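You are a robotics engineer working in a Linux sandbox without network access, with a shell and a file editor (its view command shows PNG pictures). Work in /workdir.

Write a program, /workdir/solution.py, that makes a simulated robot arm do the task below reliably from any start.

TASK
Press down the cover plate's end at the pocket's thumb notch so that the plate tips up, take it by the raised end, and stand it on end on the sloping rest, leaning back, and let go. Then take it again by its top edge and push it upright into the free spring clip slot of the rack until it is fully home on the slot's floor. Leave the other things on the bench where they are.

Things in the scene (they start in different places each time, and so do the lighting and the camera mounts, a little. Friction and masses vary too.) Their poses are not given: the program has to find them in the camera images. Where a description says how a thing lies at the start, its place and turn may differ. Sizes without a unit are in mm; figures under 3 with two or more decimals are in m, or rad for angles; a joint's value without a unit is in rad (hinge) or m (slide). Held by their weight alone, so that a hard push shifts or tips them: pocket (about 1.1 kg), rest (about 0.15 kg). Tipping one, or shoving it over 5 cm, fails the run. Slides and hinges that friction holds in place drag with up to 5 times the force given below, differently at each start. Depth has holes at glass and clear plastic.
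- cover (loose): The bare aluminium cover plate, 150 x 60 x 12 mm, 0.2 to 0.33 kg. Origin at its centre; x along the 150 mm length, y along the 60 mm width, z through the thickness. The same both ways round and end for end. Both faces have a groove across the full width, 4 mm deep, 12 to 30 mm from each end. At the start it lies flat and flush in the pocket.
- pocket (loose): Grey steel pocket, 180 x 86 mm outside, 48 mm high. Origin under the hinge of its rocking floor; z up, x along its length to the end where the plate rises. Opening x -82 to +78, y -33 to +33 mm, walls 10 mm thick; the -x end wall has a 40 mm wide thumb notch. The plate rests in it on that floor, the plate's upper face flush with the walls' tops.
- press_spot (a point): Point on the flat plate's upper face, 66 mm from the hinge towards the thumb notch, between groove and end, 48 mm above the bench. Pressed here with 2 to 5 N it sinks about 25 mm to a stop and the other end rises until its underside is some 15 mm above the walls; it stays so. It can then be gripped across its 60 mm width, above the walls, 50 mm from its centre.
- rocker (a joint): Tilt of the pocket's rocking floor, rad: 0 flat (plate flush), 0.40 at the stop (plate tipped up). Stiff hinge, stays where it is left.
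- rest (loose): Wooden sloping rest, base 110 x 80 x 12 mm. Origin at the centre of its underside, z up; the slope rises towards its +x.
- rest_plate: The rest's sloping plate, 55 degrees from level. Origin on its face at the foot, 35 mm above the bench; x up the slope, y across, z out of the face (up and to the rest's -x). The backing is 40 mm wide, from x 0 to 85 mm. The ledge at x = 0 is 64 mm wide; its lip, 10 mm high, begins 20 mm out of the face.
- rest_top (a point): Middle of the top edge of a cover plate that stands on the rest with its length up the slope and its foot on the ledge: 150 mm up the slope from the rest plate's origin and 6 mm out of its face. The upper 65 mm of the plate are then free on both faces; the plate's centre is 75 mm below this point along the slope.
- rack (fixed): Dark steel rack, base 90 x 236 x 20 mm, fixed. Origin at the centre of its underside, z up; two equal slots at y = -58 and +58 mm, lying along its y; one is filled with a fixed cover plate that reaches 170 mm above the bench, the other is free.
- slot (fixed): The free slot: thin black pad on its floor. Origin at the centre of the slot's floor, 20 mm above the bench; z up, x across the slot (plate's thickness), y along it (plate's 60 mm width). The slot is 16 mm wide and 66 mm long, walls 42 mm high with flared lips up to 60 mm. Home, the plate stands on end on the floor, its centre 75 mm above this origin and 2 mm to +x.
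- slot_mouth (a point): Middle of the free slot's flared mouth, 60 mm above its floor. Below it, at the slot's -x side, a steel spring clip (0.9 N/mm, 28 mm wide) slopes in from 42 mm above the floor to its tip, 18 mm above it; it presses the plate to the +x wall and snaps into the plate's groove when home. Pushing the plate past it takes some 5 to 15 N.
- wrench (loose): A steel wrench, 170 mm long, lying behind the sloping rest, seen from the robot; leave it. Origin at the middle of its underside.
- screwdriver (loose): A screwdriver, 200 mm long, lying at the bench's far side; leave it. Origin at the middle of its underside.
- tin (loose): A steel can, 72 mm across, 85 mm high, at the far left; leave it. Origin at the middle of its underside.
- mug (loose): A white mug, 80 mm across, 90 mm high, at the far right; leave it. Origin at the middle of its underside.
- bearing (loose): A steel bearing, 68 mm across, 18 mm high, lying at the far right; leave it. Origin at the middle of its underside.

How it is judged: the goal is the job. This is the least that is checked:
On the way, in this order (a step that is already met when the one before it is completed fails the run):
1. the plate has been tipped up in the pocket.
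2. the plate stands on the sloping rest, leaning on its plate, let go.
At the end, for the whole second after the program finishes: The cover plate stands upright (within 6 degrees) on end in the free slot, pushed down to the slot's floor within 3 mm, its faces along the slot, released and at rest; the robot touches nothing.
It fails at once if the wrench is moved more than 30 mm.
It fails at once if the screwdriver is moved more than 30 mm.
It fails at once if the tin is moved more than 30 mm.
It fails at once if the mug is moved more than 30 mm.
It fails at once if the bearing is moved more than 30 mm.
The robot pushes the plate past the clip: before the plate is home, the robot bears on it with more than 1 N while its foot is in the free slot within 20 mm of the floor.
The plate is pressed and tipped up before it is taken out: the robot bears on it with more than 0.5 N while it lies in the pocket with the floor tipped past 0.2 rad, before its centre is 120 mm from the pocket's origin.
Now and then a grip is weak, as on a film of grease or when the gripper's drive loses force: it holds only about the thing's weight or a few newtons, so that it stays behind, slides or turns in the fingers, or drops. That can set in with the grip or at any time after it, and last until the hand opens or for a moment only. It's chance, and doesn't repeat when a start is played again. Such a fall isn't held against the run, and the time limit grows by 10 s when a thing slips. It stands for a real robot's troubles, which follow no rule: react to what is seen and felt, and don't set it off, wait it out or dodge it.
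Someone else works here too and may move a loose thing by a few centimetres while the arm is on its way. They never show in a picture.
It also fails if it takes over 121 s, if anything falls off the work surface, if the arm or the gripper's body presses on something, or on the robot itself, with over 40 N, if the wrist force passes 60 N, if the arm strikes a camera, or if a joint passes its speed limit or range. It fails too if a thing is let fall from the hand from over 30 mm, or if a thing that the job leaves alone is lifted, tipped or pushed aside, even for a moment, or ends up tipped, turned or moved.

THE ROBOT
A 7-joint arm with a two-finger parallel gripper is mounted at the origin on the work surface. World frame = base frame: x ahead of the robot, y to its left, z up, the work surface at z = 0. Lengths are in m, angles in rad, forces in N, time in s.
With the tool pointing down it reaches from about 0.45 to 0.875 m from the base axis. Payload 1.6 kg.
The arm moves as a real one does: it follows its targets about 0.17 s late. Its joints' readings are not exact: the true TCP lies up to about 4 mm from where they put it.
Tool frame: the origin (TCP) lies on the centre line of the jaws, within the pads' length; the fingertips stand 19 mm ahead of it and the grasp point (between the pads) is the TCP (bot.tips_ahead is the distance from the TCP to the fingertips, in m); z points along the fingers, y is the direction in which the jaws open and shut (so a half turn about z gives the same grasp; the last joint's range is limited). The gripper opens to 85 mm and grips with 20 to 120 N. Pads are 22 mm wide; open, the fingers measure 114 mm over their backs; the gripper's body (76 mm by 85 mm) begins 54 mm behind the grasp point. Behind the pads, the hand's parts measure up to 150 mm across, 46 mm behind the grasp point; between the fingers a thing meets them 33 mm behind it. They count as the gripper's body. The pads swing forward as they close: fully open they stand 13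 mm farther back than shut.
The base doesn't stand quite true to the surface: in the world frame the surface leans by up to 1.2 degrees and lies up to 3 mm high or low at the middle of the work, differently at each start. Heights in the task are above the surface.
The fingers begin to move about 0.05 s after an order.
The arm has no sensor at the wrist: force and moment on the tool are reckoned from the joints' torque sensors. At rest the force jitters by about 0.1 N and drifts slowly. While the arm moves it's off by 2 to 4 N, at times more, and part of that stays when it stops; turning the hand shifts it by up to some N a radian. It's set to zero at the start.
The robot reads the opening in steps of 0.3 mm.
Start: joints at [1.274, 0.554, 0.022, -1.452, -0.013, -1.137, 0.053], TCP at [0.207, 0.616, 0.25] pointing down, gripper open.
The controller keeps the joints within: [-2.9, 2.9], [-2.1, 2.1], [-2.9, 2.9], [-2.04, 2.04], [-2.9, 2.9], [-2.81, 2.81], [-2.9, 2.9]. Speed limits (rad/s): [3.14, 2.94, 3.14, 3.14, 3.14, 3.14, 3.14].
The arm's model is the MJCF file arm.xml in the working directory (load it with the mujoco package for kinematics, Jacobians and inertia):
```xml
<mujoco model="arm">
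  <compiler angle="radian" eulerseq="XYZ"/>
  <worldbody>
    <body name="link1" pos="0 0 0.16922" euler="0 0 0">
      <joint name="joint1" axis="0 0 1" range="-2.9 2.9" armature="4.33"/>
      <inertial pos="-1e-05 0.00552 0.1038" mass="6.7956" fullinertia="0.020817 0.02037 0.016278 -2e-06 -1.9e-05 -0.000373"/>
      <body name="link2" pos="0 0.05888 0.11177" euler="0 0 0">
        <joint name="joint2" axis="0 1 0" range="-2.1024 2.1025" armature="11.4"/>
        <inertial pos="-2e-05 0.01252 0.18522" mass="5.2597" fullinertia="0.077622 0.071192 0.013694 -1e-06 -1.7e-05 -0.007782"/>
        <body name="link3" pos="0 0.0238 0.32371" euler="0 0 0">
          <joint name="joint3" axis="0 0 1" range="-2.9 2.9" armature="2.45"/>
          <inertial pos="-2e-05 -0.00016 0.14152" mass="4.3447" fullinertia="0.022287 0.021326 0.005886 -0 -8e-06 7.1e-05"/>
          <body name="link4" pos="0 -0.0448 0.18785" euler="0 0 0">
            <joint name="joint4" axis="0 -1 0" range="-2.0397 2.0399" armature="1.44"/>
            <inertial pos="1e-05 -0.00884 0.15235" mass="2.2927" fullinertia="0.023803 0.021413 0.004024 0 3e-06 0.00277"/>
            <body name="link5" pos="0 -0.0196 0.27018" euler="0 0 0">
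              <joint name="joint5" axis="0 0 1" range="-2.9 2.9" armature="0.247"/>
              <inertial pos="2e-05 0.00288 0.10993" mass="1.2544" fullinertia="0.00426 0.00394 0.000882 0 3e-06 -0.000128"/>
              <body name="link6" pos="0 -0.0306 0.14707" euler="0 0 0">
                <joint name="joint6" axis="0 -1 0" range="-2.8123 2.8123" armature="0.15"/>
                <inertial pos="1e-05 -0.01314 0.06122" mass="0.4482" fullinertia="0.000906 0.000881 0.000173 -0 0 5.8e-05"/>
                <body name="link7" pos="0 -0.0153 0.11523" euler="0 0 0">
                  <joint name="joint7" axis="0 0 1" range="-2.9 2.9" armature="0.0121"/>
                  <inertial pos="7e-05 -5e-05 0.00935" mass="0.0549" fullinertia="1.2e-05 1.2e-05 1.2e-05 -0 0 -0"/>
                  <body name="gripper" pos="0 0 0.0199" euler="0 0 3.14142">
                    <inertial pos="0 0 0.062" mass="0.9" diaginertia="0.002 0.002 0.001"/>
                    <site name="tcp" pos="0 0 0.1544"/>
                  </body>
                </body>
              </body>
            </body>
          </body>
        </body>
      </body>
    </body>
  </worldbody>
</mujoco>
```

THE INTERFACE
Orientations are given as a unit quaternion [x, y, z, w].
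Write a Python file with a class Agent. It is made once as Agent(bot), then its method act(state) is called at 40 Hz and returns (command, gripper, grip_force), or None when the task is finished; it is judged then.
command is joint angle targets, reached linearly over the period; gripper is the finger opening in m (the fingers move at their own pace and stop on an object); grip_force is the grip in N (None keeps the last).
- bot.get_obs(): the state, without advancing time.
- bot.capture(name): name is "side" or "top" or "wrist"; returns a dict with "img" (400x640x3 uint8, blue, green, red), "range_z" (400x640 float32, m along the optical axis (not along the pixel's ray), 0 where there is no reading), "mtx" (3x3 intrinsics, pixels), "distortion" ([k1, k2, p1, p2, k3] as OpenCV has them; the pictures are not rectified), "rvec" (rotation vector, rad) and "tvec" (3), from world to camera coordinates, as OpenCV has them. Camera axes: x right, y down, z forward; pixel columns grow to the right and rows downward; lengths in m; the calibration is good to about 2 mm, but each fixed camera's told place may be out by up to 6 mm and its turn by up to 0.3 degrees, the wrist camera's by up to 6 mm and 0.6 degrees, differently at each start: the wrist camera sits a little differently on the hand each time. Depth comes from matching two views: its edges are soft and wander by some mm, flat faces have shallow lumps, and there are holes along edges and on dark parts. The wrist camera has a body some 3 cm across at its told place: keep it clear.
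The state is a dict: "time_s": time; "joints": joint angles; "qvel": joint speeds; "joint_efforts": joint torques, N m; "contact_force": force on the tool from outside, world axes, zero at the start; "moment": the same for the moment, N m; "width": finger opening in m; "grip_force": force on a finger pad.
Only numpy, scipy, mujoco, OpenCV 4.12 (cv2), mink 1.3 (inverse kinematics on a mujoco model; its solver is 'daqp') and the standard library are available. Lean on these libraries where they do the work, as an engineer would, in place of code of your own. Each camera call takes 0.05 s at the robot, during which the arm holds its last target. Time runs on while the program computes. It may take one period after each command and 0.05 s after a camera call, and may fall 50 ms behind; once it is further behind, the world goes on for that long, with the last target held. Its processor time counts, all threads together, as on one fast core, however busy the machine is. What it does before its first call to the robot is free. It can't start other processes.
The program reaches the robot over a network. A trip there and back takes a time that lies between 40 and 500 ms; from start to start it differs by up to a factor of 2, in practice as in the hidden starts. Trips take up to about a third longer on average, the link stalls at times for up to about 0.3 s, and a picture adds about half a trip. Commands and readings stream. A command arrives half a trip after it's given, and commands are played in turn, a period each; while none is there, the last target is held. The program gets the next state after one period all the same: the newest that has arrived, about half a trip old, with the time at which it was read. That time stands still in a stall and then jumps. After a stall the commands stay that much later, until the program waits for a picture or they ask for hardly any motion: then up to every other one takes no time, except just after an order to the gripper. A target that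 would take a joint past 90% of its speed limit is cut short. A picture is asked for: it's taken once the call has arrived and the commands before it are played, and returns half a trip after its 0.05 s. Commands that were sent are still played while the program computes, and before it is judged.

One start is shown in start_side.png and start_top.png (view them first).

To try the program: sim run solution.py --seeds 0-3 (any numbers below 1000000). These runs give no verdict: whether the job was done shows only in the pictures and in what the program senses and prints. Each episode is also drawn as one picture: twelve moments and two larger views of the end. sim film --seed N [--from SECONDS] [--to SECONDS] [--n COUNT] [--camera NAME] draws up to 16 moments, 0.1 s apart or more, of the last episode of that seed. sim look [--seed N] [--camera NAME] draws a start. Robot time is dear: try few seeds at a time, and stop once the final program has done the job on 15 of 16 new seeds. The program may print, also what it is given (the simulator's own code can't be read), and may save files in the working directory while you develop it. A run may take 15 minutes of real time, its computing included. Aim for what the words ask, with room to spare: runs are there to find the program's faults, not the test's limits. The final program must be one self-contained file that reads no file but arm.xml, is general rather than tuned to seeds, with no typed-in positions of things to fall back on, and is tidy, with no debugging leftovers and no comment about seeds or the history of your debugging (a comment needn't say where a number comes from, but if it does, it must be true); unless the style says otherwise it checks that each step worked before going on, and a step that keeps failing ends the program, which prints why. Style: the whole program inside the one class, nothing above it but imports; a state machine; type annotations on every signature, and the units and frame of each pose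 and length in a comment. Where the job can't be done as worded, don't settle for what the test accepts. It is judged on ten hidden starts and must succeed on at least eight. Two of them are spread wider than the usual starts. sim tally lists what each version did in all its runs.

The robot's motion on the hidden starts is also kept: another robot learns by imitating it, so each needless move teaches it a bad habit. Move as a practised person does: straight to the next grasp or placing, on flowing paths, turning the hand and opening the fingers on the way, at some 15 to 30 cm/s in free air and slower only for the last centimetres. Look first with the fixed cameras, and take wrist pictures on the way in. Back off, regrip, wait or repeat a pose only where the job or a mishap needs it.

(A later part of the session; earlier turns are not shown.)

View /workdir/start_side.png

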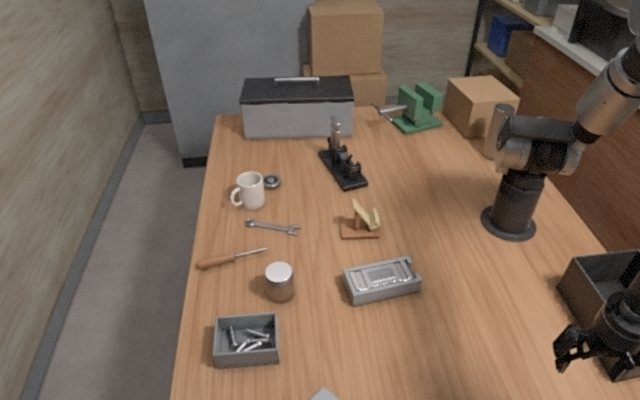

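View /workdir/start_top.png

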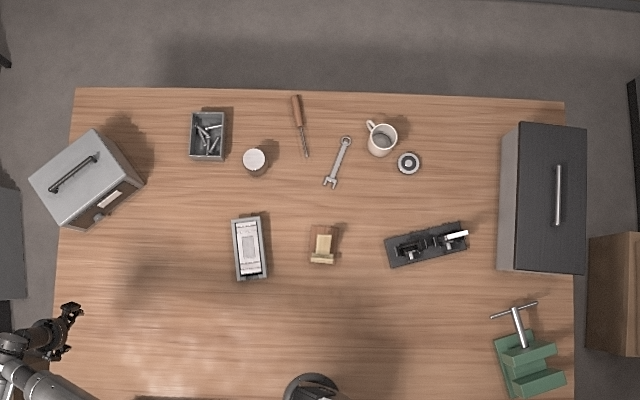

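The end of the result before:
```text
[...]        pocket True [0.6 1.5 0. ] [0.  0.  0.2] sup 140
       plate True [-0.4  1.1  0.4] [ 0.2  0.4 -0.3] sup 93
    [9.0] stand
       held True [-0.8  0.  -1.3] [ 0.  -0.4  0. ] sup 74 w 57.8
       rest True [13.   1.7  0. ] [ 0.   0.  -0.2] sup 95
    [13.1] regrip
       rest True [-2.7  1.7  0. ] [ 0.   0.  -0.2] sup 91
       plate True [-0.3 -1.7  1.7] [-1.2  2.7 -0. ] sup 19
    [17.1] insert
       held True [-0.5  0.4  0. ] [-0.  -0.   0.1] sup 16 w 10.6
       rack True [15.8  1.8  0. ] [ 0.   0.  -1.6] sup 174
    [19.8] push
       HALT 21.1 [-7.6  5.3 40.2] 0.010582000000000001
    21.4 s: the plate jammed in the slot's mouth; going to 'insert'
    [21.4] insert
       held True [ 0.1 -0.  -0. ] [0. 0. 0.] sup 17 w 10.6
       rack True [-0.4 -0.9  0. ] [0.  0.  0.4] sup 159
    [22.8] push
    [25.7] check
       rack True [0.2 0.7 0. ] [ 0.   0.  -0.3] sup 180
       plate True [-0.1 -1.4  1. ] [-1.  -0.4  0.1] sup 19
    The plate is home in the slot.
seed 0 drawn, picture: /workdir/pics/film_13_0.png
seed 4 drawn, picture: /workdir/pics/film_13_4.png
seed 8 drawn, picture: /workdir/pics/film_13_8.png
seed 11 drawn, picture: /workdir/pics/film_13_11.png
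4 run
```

```bash
cd /workdir; cat > dev/tr.py <<'E'
from sc import *
np.set_printoptions(precision=1,floatmode='fixed')
L,V=load(sys.argv[1]);t0,t1=map(float,sys.argv[2:4]);n=sys.argv[4]
T=[T for v in V if v['obs']['time_s']<t0+.3 for s,T in v['items'] if s==n or (n=='pocket' and s=='full')][-1]
for l in [l for l in L if t0<l['time_s']<t1][::2]:
    M=np.linalg.inv(l['bench']@T);f=lambda q:(M@np.r_[fk(q)[1],1])[:3]*1e3
    print(f"{l['time_s']:.2f}",f(l['cmd']),f(l['joints']),M[:3,:3]@l['contact_force'],round(l['width']*1e3,1),round(l['grip_force']),np.round(l['cmd'][[2,3,4,5]],2).tolist())
E
python dev/tr.py 98875 19.7 21.5 rack; echo; python dev/tr.py 9984 11.6 14.8 rest; python dev/pl.py 9984;  sim film --seed 4 --from 4.4 --to 6.02 --n 12 --camera side
```

View /workdir/pics/film_13_4.png

View /workdir/pics/b.png

```text
19.80 [ 27.0 -58.1 241.0] [ 27.4 -58.0 243.1] [ 1.2 -2.1 -1.7] 10.6 87 [-0.0, -1.51, -0.01, -1.06]
19.85 [ 26.7 -58.1 240.9] [ 27.4 -58.0 242.8] [ 1.4 -2.5 -1.7] 10.6 87 [-0.0, -1.51, -0.01, -1.06]
19.90 [ 25.8 -58.1 240.4] [ 27.3 -58.0 242.5] [ 1.4 -2.8 -1.9] 10.6 87 [-0.0, -1.52, -0.01, -1.06]
19.95 [ 23.9 -58.1 239.5] [ 27.3 -57.9 242.2] [ 1.7 -2.6 -2.0] 10.6 87 [-0.0, -1.52, -0.01, -1.06]
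20.00 [ 21.0 -58.1 238.0] [ 27.2 -57.9 241.9] [ 1.7 -2.3 -1.9] 10.6 87 [-0.0, -1.53, -0.01, -1.05]
20.05 [ 17.0 -58.2 236.0] [ 27.2 -57.9 241.6] [ 2.0 -2.4 -1.7] 10.6 87 [-0.0, -1.55, -0.01, -1.04]
20.10 [ 12.5 -58.3 233.4] [ 27.1 -57.9 241.4] [ 1.8 -2.2 -2.2] 10.6 87 [-0.0, -1.56, -0.0, -1.03]
20.15 [  8.2 -58.4 230.2] [ 27.1 -57.9 241.3] [ 1.7 -2.2 -2.4] 10.6 87 [-0.0, -1.58, -0.0, -1.02]
20.20 [  4.6 -58.4 226.4] [ 27.1 -57.9 241.2] [ 1.9 -2.1 -2.2] 10.6 87 [-0.0, -1.59, -0.0, -1.01]
20.25 [  2.2 -58.4 221.9] [ 26.9 -58.0 241.0] [ 2.0 -1.2 -2.4] 10.6 87 [-0.0, -1.6, -0.0, -1.0]
20.30 [  0.8 -58.5 216.8] [ 26.5 -58.1 240.5] [ 1.6 -1.0 -3.2] 10.6 87 [-0.0, -1.61, -0.0, -0.99]
20.35 [  0.2 -58.5 211.3] [ 25.4 -58.2 239.3] [ 1.5 -1.2 -2.7] 10.6 87 [-0.0, -1.61, -0.0, -0.98]
20.40 [  0.0 -58.5 205.9] [ 23.5 -58.2 237.9] [ 1.6 -2.2 -2.5] 10.6 87 [-0.0, -1.62, -0.0, -0.97]
20.45 [  0.0 -58.5 201.0] [ 20.7 -58.2 236.3] [ 1.5 -2.5 -2.6] 10.6 87 [-0.0, -1.62, -0.0, -0.96]
20.50 [  0.1 -58.5 196.9] [ 17.2 -58.3 234.5] [ 0.2 -0.7 -1.3] 10.6 87 [-0.0, -1.63, -0.0, -0.95]
20.55 [  0.1 -58.5 193.6] [ 13.2 -58.4 232.6] [ 0.3 -1.9  0.5] 10.6 87 [-0.0, -1.63, -0.0, -0.94]
20.60 [  0.2 -58.5 191.0] [  9.5 -58.5 230.2] [ 0.7 -1.3 -1.2] 10.6 87 [-0.0, -1.63, -0.0, -0.94]
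20.65 [  0.3 -58.5 188.8] [  6.2 -58.6 227.2] [-1.2 -1.6 -1.2] 10.6 87 [-0.0, -1.63, -0.0, -0.93]
20.70 [  0.3 -58.5 186.8] [  3.8 -58.7 223.5] [-0.3 -0.0 -1.3] 10.6 87 [-0.0, -1.64, -0.0, -0.93]
20.75 [  0.4 -58.5 184.8] [  2.2 -58.8 219.6] [-0.3 -0.2 -0.6] 10.6 87 [-0.0, -1.64, -0.0, -0.92]
20.80 [  0.5 -58.5 182.8] [  1.4 -58.9 215.1] [-0.8  0.5  0.5] 10.6 87 [-0.0, -1.64, -0.0, -0.92]
20.86 [  0.6 -58.5 180.8] [  0.9 -58.8 209.1] [-1.2 -1.7  0.3] 10.6 87 [-0.0, -1.64, -0.0, -0.92]
20.91 [  0.6 -58.5 178.8] [  0.5 -58.6 203.9] [ 0.1 -1.2 -2.3] 10.6 87 [-0.0, -1.64, -0.0, -0.91]
20.95 [  0.7 -58.5 176.8] [  0.3 -58.5 199.9] [-1.6 -0.2 -1.5] 10.6 87 [-0.0, -1.64, -0.0, -0.91]
21.00 [  0.8 -58.5 174.8] [  0.1 -58.4 195.7] [-0.5  0.4 -1.4] 10.6 87 [-0.0, -1.64, -0.0, -0.9]
21.05 [  0.9 -58.5 172.8] [  0.1 -58.4 192.4] [-1.1 -0.3 -0.2] 10.6 87 [-0.0, -1.65, -0.0, -0.9]
21.10 [  0.8 -58.5 176.6] [  0.4 -58.5 191.0] [-7.8  3.1 40.4] 10.6 92 [0.0, -1.64, -0.0, -0.91]
21.15 [  0.6 -58.5 186.2] [  0.0 -58.4 189.0] [-3.3  0.3  3.0] 10.6 88 [0.0, -1.64, -0.0, -0.93]
21.20 [  0.4 -58.5 191.0] [ -0.1 -58.3 186.3] [-0.8  1.2  0.7] 10.6 88 [0.0, -1.63, -0.0, -0.94]
21.25 [  0.4 -58.5 191.0] [ -0.1 -58.3 183.7] [-0.5  1.2  0.9] 10.6 88 [0.0, -1.63, -0.0, -0.94]
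21.30 [  0.4 -58.5 191.0] [ -0.1 -58.3 181.4] [-1.0 -0.5 -1.0] 10.6 88 [0.0, -1.63, -0.0, -0.94]
21.35 [  0.4 -58.5 191.0] [ -0.1 -58.3 179.3] [-1.1 -0.9 -0.8] 10.6 88 [0.0, -1.63, -0.0, -0.94]
21.40 [  0.4 -58.5 191.0] [  0.1 -58.3 177.5] [-2.9 -1.6  3.0] 10.6 88 [0.0, -1.63, -0.0, -0.94]
21.45 [  0.4 -58.5 191.1] [  0.1 -58.3 175.8] [-2.5 -1.2  3.8] 10.6 88 [0.0, -1.63, -0.0, -0.94]

11.62 [-36.9  20.9 239.1] [-36.8  21.3 239.7] [ 3.4 -2.9 -4.3] 57.5 96 [0.0, -1.52, 0.02, -1.09]
11.67 [-36.2  20.7 238.8] [-36.8  21.2 239.6] [ 3.4 -3.1 -4.3] 57.5 96 [0.0, -1.52, 0.02, -1.09]
11.72 [-34.0  20.2 238.0] [-36.8  21.2 239.6] [ 3.9 -3.1 -4.3] 57.5 96 [0.0, -1.52, 0.02, -1.08]
11.77 [-29.8  19.3 236.4] [-36.9  21.1 239.5] [ 3.7 -3.3 -4.3] 57.5 96 [0.0, -1.52, 0.03, -1.06]
11.82 [-22.9  17.7 233.9] [-36.9  21.0 239.5] [ 4.0 -3.3 -4.5] 57.5 96 [0.0, -1.52, 0.04, -1.03]
11.86 [-13.7  15.6 230.4] [-36.9  20.9 239.5] [ 4.1 -3.2 -4.4] 57.5 96 [0.0, -1.53, 0.05, -0.99]
11.92 [ -2.6  13.1 226.3] [-37.0  20.8 239.5] [ 4.0 -3.5 -3.5] 57.5 96 [0.0, -1.53, 0.06, -0.93]
11.97 [  9.4  10.3 221.9] [-36.7  20.8 239.4] [ 6.4 -3.4 -6.3] 57.5 97 [0.0, -1.54, 0.08, -0.88]
12.01 [ 21.3   7.6 217.2] [-36.7  20.7 239.3] [ 3.3 -4.4 -4.9] 57.5 97 [0.0, -1.55, 0.1, -0.82]
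12.07 [ 31.9   5.1 212.5] [-36.7  20.7 239.2] [ 3.9 -4.4 -4.9] 57.5 97 [0.0, -1.55, 0.12, -0.77]
12.12 [ 40.4   3.0 207.6] [-36.2  20.4 239.0] [ 4.0 -3.7 -4.3] 57.5 97 [0.0, -1.56, 0.14, -0.72]
12.17 [ 46.1   1.5 202.5] [-34.3  19.7 238.4] [ 2.4 -4.3 -5.0] 57.5 97 [0.0, -1.57, 0.15, -0.68]
12.22 [ 48.8   0.6 197.2] [-30.8  19.1 237.3] [ 1.7 -3.5 -3.6] 57.5 97 [0.0, -1.58, 0.16, -0.65]
12.27 [ 49.1   0.2 191.7] [-25.4  18.1 235.3] [-0.3 -2.1 -4.0] 57.5 97 [0.0, -1.59, 0.17, -0.63]
12.32 [ 47.9   0.0 186.3] [-18.0  16.5 232.7] [ 2.8 -2.6 -2.3] 57.5 97 [0.0, -1.6, 0.17, -0.62]
12.37 [ 46.2   0.0 181.1] [ -8.9  14.6 229.3] [ 1.9 -4.1 -0.8] 57.5 97 [0.0, -1.61, 0.18, -0.6]
12.42 [ 44.5   0.0 176.6] [  1.4  12.3 225.3] [ 1.3 -4.2 -3.4] 57.5 97 [0.0, -1.61, 0.18, -0.59]
12.47 [ 43.1   0.0 172.8] [ 12.1   9.8 221.0] [ 4.1 -4.6 -1.6] 57.5 97 [0.0, -1.62, 0.18, -0.58]
12.52 [ 41.8   0.0 169.9] [ 22.3   7.4 216.3] [ 3.5 -4.5 -2.9] 57.5 97 [0.0, -1.63, 0.19, -0.58]
12.57 [ 40.8   0.0 167.5] [ 31.2   5.2 211.4] [ 4.3 -4.3 -1.2] 57.5 97 [0.0, -1.63, 0.19, -0.57]
12.62 [ 39.8   0.0 165.6] [ 38.1   3.2 206.3] [ 3.0 -5.1 -1.3] 57.5 97 [0.0, -1.63, 0.19, -0.57]
12.66 [ 39.0   0.0 163.7] [ 42.0   2.0 201.9] [ 4.8 -5.6 -1.3] 57.5 97 [0.0, -1.64, 0.19, -0.56]
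12.72 [ 38.3  -0.0 161.9] [ 45.0   0.8 195.5] [ 4.4 -4.5 -1.4] 57.5 97 [-0.0, -1.64, 0.19, -0.56]
12.77 [ 38.0  -0.0 160.1] [ 45.5   0.2 190.1] [ 4.3 -3.2  0.2] 57.5 97 [-0.0, -1.64, 0.19, -0.56]
12.82 [ 37.9  -0.0 158.5] [ 45.1  -0.1 184.9] [ 4.6 -4.6 -0.8] 57.5 97 [-0.0, -1.64, 0.18, -0.57]
12.87 [ 38.0  -0.0 157.3] [ 44.5  -0.3 180.3] [ 3.4 -6.1 -0.1] 57.5 97 [-0.0, -1.63, 0.18, -0.57]
12.92 [ 38.1  -0.0 156.6] [ 43.3  -0.3 176.2] [ 1.9 -6.6  0.0] 57.5 97 [-0.0, -1.63, 0.18, -0.57]
12.97 [ 38.2  -0.0 156.2] [ 42.2  -0.3 172.7] [ 3.0 -6.7  0.5] 57.5 97 [-0.0, -1.63, 0.18, -0.57]
13.02 [ 38.3  -0.0 156.1] [ 41.3  -0.2 170.0] [ 4.2 -6.5 -0.7] 57.5 97 [-0.0, -1.63, 0.18, -0.57]
13.07 [ 38.3  -0.0 156.1] [ 40.4  -0.2 167.8] [ 4.6 -5.4  0.8] 57.5 97 [-0.0, -1.63, 0.18, -0.57]
13.11 [ 38.3  -0.0 156.1] [ 40.0  -0.3 166.3] [ 5.1 -4.4  4.1] 57.5 97 [-0.0, -1.63, 0.18, -0.57]
13.17 [ 38.3  -0.0 156.1] [ 40.8  -0.4 165.4] [ 5.4 -3.7  9.2] 57.5 97 [-0.0, -1.63, 0.18, -0.57]
13.22 [ 38.3  -0.0 156.1] [ 41.3  -0.5 164.7] [ 7.3 -5.0 12.9] 57.5 97 [-0.0, -1.63, 0.18, -0.57]
13.27 [ 38.3  -0.0 156.1] [ 41.5  -0.6 163.7] [ 6.1 -5.7 14.7] 57.5 97 [-0.0, -1.63, 0.18, -0.57]
13.32 [ 38.3  -0.0 156.1] [ 42.0  -0.9 163.0] [ 5.7 -4.5 17.4] 57.5 98 [-0.0, -1.63, 0.18, -0.57]
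13.37 [ 38.3  -0.0 156.1] [ 42.4  -1.3 162.4] [ 5.6 -3.9 19.2] 57.5 98 [-0.0, -1.63, 0.18, -0.57]
13.42 [ 38.3  -0.0 156.1] [ 42.7  -1.5 161.9] [ 5.2 -2.6 19.9] 57.5 98 [-0.0, -1.63, 0.18, -0.57]
13.47 [ 38.3  -0.0 156.1] [ 42.9  -1.6 161.7] [ 5.0 -2.2 20.1] 57.5 98 [-0.0, -1.63, 0.18, -0.57]
13.52 [ 38.3  -0.0 156.1] [ 43.1  -1.6 161.6] [ 5.1 -1.8 20.7] 57.5 98 [-0.0, -1.63, 0.18, -0.57]
13.56 [ 38.3  -0.0 156.1] [ 43.1  -1.6 161.5] [ 5.0 -1.9 20.4] 57.5 98 [-0.0, -1.63, 0.18, -0.57]
13.62 [ 38.3  -0.0 156.1] [ 41.9  -1.5 160.6] [ 1.2 -5.4  1.5] 62.1 0 [-0.0, -1.63, 0.18, -0.57]
13.67 [ 38.3  -0.0 156.2] [ 39.9  -0.8 158.6] [ 2.6 -4.7  1.3] 69.2 0 [-0.0, -1.63, 0.18, -0.58]
13.72 [ 38.4  -0.0 156.5] [ 38.9  -0.7 157.2] [ 3.4 -5.6  1.0] 76.1 0 [-0.0, -1.63, 0.18, -0.58]
13.77 [ 38.6  -0.0 157.5] [ 38.6  -0.7 156.5] [ 4.3 -5.8  0.8] 82.7 0 [-0.0, -1.63, 0.18, -0.58]
13.82 [ 39.1  -0.0 159.5] [ 38.5  -0.8 156.2] [ 4.3 -5.6  1.5] 84.9 0 [-0.0, -1.63, 0.18, -0.58]
13.87 [ 39.9  -0.0 162.7] [ 38.4  -0.7 156.1] [ 4.0 -5.0  2.0] 84.9 0 [-0.0, -1.62, 0.17, -0.59]
13.92 [ 40.9   0.0 166.6] [ 38.4  -0.6 156.0] [ 3.8 -5.1  1.9] 84.9 0 [-0.0, -1.62, 0.16, -0.6]
13.97 [ 42.0   0.0 170.8] [ 38.4  -0.4 156.0] [ 3.1 -4.8  2.2] 84.9 0 [-0.0, -1.61, 0.14, -0.61]
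14.02 [ 43.2   0.0 174.6] [ 38.4  -0.2 156.0] [ 3.7 -4.7  1.8] 84.9 0 [-0.0, -1.6, 0.1, -0.63]
14.07 [ 44.2   0.0 177.5] [ 38.4  -0.1 156.0] [ 3.4 -4.5  1.9] 84.9 0 [-0.0, -1.59, 0.04, -0.65]
14.12 [ 45.2   0.0 179.6] [ 38.4   0.1 156.0] [ 3.5 -4.7  2.1] 84.9 0 [-0.0, -1.57, -0.02, -0.68]
14.17 [ 46.0  -0.0 181.1] [ 38.2   0.3 155.9] [ 3.6 -4.6  2.4] 84.9 0 [-0.0, -1.55, -0.09, -0.72]
14.22 [ 46.9  -0.0 182.3] [ 37.8   0.5 155.8] [ 2.9 -4.7  1.7] 84.9 0 [-0.0, -1.53, -0.14, -0.77]
14.26 [ 47.7  -0.0 183.4] [ 37.6   0.6 156.2] [ 2.7 -4.2  1.5] 84.9 0 [-0.0, -1.5, -0.19, -0.83]
14.32 [ 48.5  -0.0 184.5] [ 38.2   0.6 158.6] [ 2.5 -4.8  1.3] 84.9 0 [-0.0, -1.46, -0.23, -0.89]
14.37 [ 49.3  -0.0 185.6] [ 39.2   0.1 162.0] [ 3.1 -4.9  0.9] 84.9 0 [-0.0, -1.42, -0.25, -0.96]
14.42 [ 50.1  -0.0 186.7] [ 40.3  -0.4 166.1] [ 3.4 -6.2  1.4] 84.9 0 [-0.0, -1.38, -0.27, -1.03]
14.47 [ 50.9  -0.0 187.9] [ 41.3  -0.9 170.2] [ 3.3 -6.4  1.3] 84.9 0 [-0.0, -1.33, -0.29, -1.1]
14.52 [ 51.8  -0.0 189.0] [ 42.1  -1.1 174.0] [ 2.6 -6.1  0.9] 84.9 0 [-0.0, -1.28, -0.3, -1.17]
14.56 [ 52.6  -0.0 190.1] [ 42.9  -0.9 177.0] [ 1.3 -6.6 -0.8] 84.9 0 [-0.0, -1.23, -0.3, -1.25]
14.62 [ 53.4  -0.0 191.2] [ 44.0  -0.4 180.4] [ 3.1 -7.2  0.1] 84.9 0 [-0.0, -1.17, -0.3, -1.33]
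14.66 [ 54.2  -0.0 192.3] [ 44.9   0.1 182.1] [ 4.2 -6.1 -0.8] 84.9 0 [-0.0, -1.11, -0.3, -1.41]
14.72 [ 55.0  -0.0 193.4] [ 46.1   0.6 183.8] [ 2.2 -6.2  0.4] 84.9 0 [-0.0, -1.05, -0.3, -1.49]
14.77 [ 55.9  -0.0 194.5] [ 47.1   0.9 185.0] [ 3.9 -6.6  0.7] 84.9 0 [-0.0, -0.98, -0.29, -1.57]
cpu [('press', 0.76), ('press', 0.14), ('take', 0.08), ('take', 0.27), ('stand', 0.13), ('regrip', 0.04), ('regrip', 0.25), ('push', 0.16)]
picture: /workdir/pics/part_2_4.png
```

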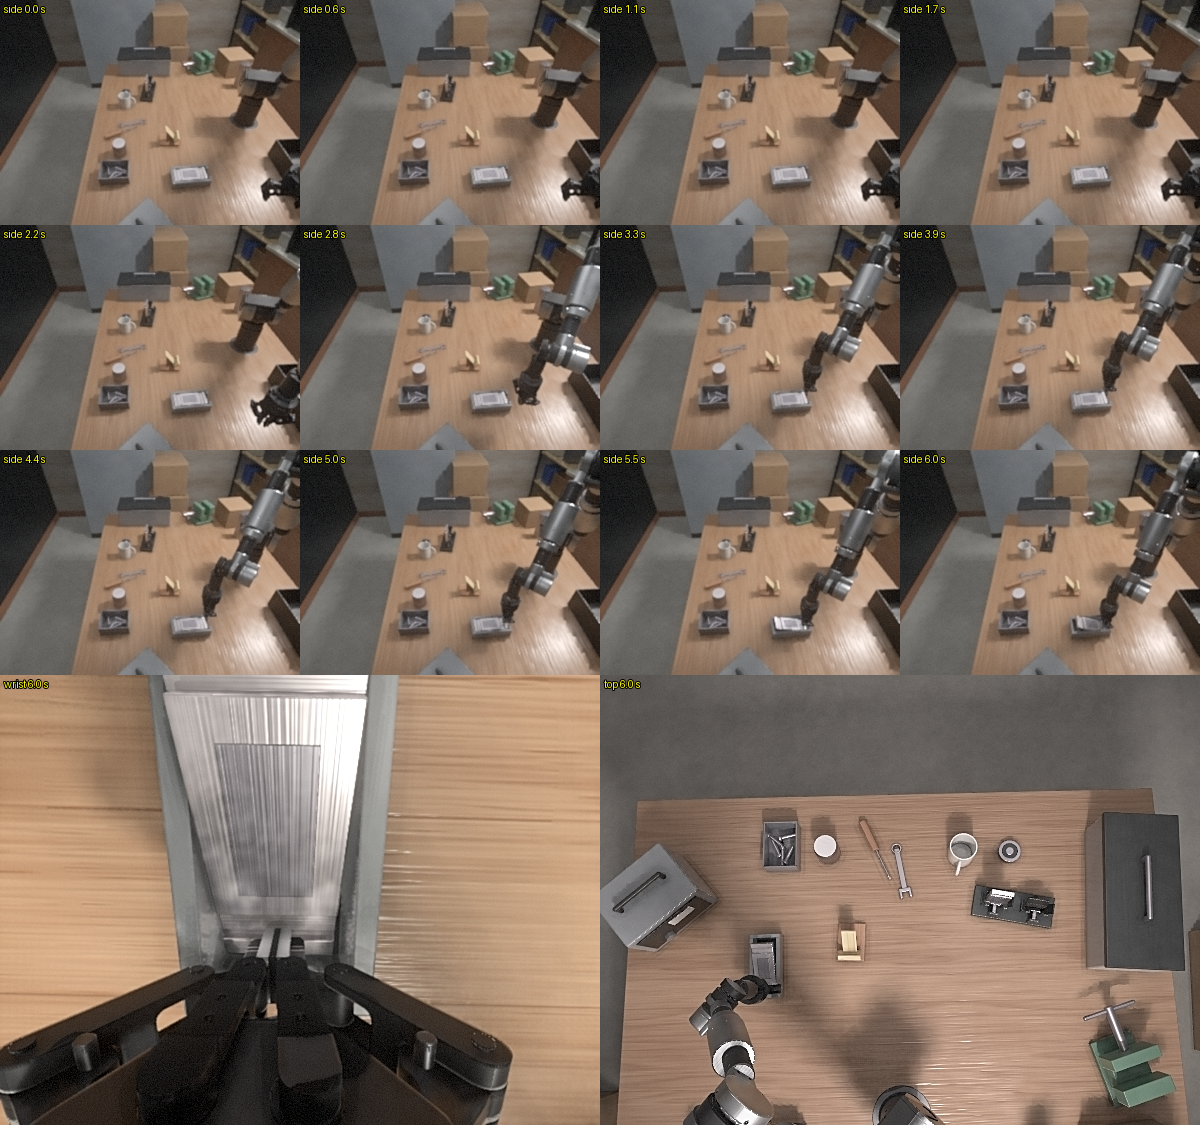

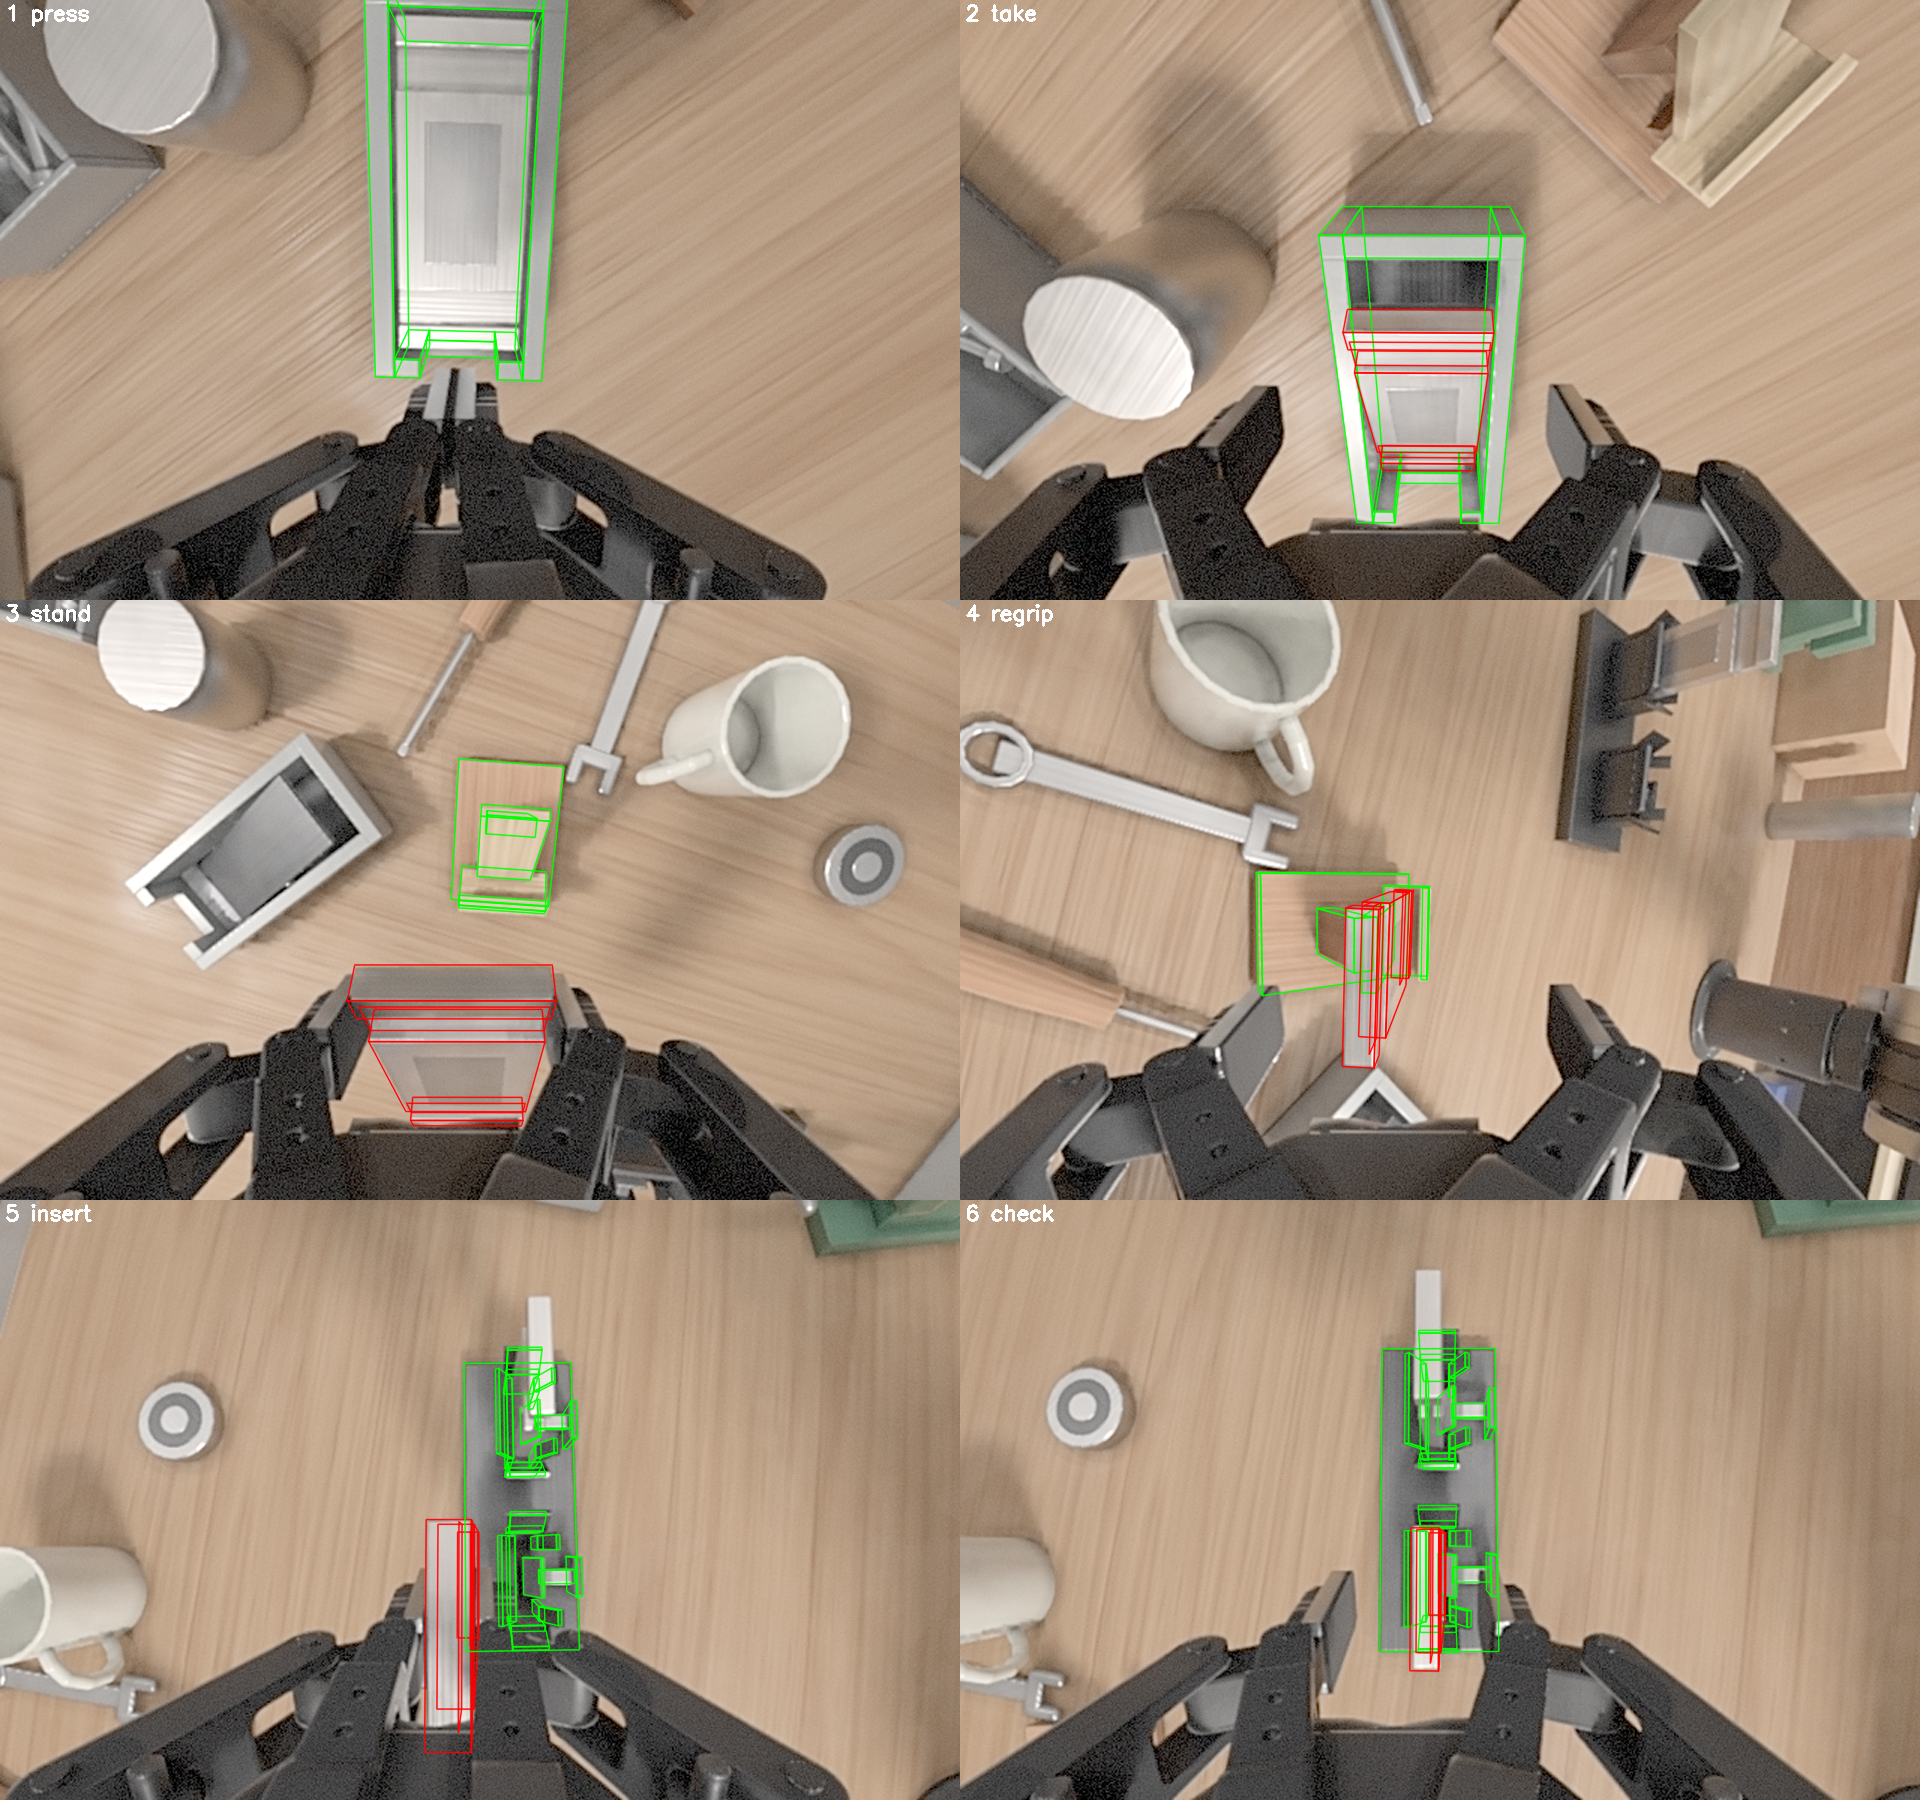

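```bash
cd /workdir; cat > dev/an.py <<'E'
from sc import *
np.set_printoptions(precision=2,floatmode='fixed')
def TT(q):
    R,p=fk(q);T=np.eye(4);T[:3,:3]=R;T[:3,3]=p;return T
for i in (72139,9984,90163,52281,91585,98875):
    L,V=load(i);print('==',i)
    T=V[1]['items'][0][1];t0=V[1]['obs']['time_s'];F0=V[1]['obs']['contact_force'];o=[]
    for l in L:
        z=(np.linalg.inv(V[1]['bench'])@TT(l['joints']))[2,3]*1e3-19
        if t0<l['time_s']<t0+4 and z<27:o.append(f"{z:.1f}:{(l['contact_force']-F0)[2]:.0f}")
    print(' '.join(o[::2]))
    A=[];b=[]
    for v in V[1:]:
        R=(v['bench']@v['tool'])[:3,:3];n=v['bench'][:2,2]
        A.append(np.c_[np.eye(2),(np.cross(R.T,[0,0,1]).T)[:2]]);b.append(n)
    A=np.vstack(A);b=np.hstack(b);x=np.linalg.solve(A.T@A+np.diag([0,0,.01,.01,.05]),A.T@b)
    print('top n',np.degrees(V[0]['bench'][:2,2]),'n',np.degrees(x[:2]),'delta',np.degrees(x[2:]),'res',np.degrees(A@x-b))
    for k,v in enumerate(V):
        if v['state'] in('insert','stand'):
            a=restore(V,k);a._refine_held();tool=a.view['tool'];P=a._into(tool,a._loose_points(tool[:3,3],.16));P=P[a._within(a._into(a.held,P),(-.085,-.04,-.016),(.085,.04,.016))]
            H=a._fit(a.shapes['plate'],a.held,P[:2500],a._into(tool,a.view['camera'][:3,3]),range(6),.006,.0025)
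            print(v['state'],len(P),'foot',(H-a.held)[:3]@[-.075,0,0,1]*1e3,'top',(H-a.held)[:3]@[.075,0,0,1]*1e3,np.degrees(Rot.from_matrix(H[:3,:3]@a.held[:3,:3].T).as_rotvec()))
L,V=load(9984);v=V[3];H=np.linalg.inv(v['tool'])@v['items'][0][1];S=v['bench']@v['items'][1][1]@a._pose(a.REST_FOOT,pitch=-a.SLOPE)
for l in [l for l in L if 12<l['time_s']<13.5][::2]:
    print(l['time_s'],*[(np.linalg.inv(S)@TT(q)@H)[:3]@[-.075,0,.006,1]*1e3 for q in (l['cmd'],l['joints'])],l['contact_force'][2].round())
E
python dev/an.py
```

```text
== 72139
26.2:10 25.3:9 24.7:9 24.1:9 23.8:9 23.7:9 23.6:9 23.6:9 23.6:9 23.6:9 23.6:9 23.8:5 24.7:1 26.2:-1
top n [ 0.80 -0.15] n [0.84 0.05] delta [ 0.07 -0.12  0.78] res [-0.04 -0.11 -0.01 -0.04  0.06  0.09  0.02 -0.02 -0.01  0.04 -0.02  0.04]
stand 2790 foot [-2.50  0.06 -1.56] top [ 1.06 -0.07  0.61] [ 0.20 -1.59 -0.42]
insert 3666 foot [ 0.12 -0.15  0.07] top [-0.02 -0.60  0.07] [-0.17  0.05  0.45]
== 9984
26.3:6 24.6:5 23.2:4 22.2:7 21.7:13 21.6:14 21.5:14 21.5:13 21.5:13 21.5:14 21.9:6 23.2:-2 26.3:-2
top n [ 0.19 -0.57] n [-0.19 -0.58] delta [ 0.54 -0.14  0.58] res [-0.01  0.07 -0.03 -0.00  0.03 -0.01  0.01 -0.04  0.01 -0.01 -0.01 -0.01]
stand 7515 foot [-0.03  1.09 -0.01] top [-0.01 -0.07  0.03] [-0.13 -0.02 -0.45]
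insert 3283 foot [-0.01  0.96 -0.03] top [ 0.10 -0.09  0.02] [ 0.17 -0.05 -1.64]
== 90163
26.1:4 24.3:4 23.0:4 22.0:21 21.9:23 21.9:23 21.9:23 21.9:23 21.9:23 21.9:23 22.0:20 22.6:7 24.8:-2
top n [-0.20 -0.82] n [-0.49 -0.72] delta [-0.16 -0.11  0.90] res [-0.02  0.08 -0.02 -0.06  0.04 -0.02  0.00 -0.04 -0.00  0.02  0.00  0.02]
stand 6585 foot [-3.45  0.07 -3.55] top [ 1.17 -0.19  1.16] [ 0.42 -2.52 -0.55]
insert 3618 foot [ 0.11 -0.09  0.03] top [-0.04 -0.29  0.03] [-0.08  0.06  0.27]
== 52281
26.3:-0 24.6:0 23.3:1 22.0:12 21.6:17 21.6:18 21.6:18 21.6:18 21.6:18 21.6:18 21.8:12 22.6:-0 24.8:-3
top n [-0.98 -0.05] n [-1.41 -0.32] delta [ 0.19 -0.27  0.91] res [-0.04 -0.06 -0.01 -0.01  0.01  0.01  0.01 -0.01  0.04  0.07  0.02 -0.07 -0.01  0.03 -0.02  0.04]
stand 3594 foot [-1.68  0.33 -1.21] top [ 1.43 -0.30  1.02] [ 0.09 -1.46 -0.54]
insert 3797 foot [0.12 1.03 0.04] top [-0.05 -0.10  0.05] [-0.43  0.06 -0.61]
== 91585
26.9:11 25.2:10 23.8:9 22.7:8 22.0:8 21.6:15 21.5:16 21.5:16 21.5:16 21.5:15 21.7:10 23.2:-1 26.3:-3
top n [0.44 0.22] n [0.30 0.16] delta [-0.19 -0.03  0.91] res [-0.02  0.12  0.01 -0.02  0.01 -0.04  0.00 -0.03  0.01 -0.05  0.01 -0.03 -0.01  0.01 -0.00  0.03]
stand 6833 foot [-1.46 -0.44 -1.50] top [1.00 0.14 0.97] [ 1.01 -1.33 -0.69]
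insert 3644 foot [-0.06  0.71 -0.03] top [ 0.02 -0.33 -0.03] [-0.40 -0.03  0.18]
== 98875
25.9:7 24.5:10 23.4:29 23.1:32 22.9:31 22.8:32 22.7:32 22.7:32 22.7:32 22.7:29 23.3:17 25.5:-1
top n [-0.29  0.37] n [-0.67  0.45] delta [-0.44 -0.19  0.67] res [-0.03  0.03 -0.03 -0.03  0.07  0.02  0.03 -0.04 -0.01  0.01 -0.01 -0.00 -0.01  0.01]
stand 7583 foot [ 0.01  0.43 -0.07] top [ 0.04  0.20 -0.03] [-0.31 -0.02  0.11]
insert 3702 foot [-0.12  1.52 -0.02] top [ 0.05 -0.87 -0.00] [-0.91 -0.06  0.86]
insert 3679 foot [-0.00  1.85  0.01] top [ 0.01 -0.85  0.03] [-1.03  0.00  0.74]
12.0083 [41.59  3.92 76.73] [ 33.24   9.73 166.49] -5.0
12.0667 [43.33  2.68 59.57] [ 33.16   9.71 166.46] -5.0
12.1167 [43.97  1.62 45.06] [ 33.20   9.40 165.62] -4.0
12.1667 [42.98  0.83 34.03] [ 33.51   8.80 162.85] -5.0
12.2167 [40.20  0.33 26.61] [ 33.96   8.71 157.54] -4.0
12.2667 [35.91  0.09 22.17] [ 34.62   8.38 149.35] -4.0
12.3167 [30.76  0.01 19.68] [ 35.58   7.73 138.05] -2.0
12.3667 [25.56  0.00 18.10] [ 36.85   6.89 123.98] -1.0
12.4167 [20.90  0.00 16.86] [ 38.39   5.89 107.98] -3.0
12.4667 [16.99  0.00 15.90] [40.02  4.76 91.16] -2.0
12.5167 [13.84 -0.00 15.22] [41.40  3.57 74.72] -3.0
12.5667 [11.31 -0.00 14.77] [42.06  2.42 59.82] -1.0
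12.6167 [ 9.16 -0.00 14.45] [41.57  1.39 47.31] -1.0
12.6583 [ 7.16 -0.00 14.18] [40.14  0.70 39.00] -1.0
12.7167 [ 5.27  0.00 13.90] [36.64  0.01 30.52] -1.0
12.7667 [ 3.58  0.00 13.63] [32.50 -0.30 25.85] 0.0
12.8167 [ 2.24  0.00 13.39] [28.02 -0.43 22.54] -1.0
12.8667 [ 1.31  0.00 13.20] [23.88 -0.55 19.92] -0.0
12.9167 [ 0.79  0.00 13.08] [19.87 -0.47 18.26] -0.0
12.9667 [ 0.56 -0.00 13.02] [16.36 -0.35 17.10] 0.0
13.0167 [ 0.50 -0.00 13.00] [13.61 -0.32 16.10] -1.0
13.0667 [ 0.50 -0.00 13.00] [11.31 -0.31 15.41] 1.0
13.1083 [ 0.50 -0.00 13.00] [ 9.85 -0.34 14.85] 4.0
13.1667 [ 0.50 -0.00 13.00] [ 9.60 -0.54 13.28] 9.0
13.2167 [ 0.50 -0.00 13.00] [ 9.31 -0.64 12.33] 13.0
13.2667 [ 0.50 -0.00 13.00] [ 8.62 -0.69 11.72] 15.0
13.3167 [ 0.50 -0.00 13.00] [ 8.29 -0.96 11.00] 17.0
13.3667 [ 0.50 -0.00 13.00] [ 8.00 -1.27 10.56] 19.0
13.4167 [ 0.50 -0.00 13.00] [ 7.79 -1.50 10.25] 20.0
13.4667 [ 0.50 -0.00 13.00] [ 7.74 -1.57 10.01] 20.0
```

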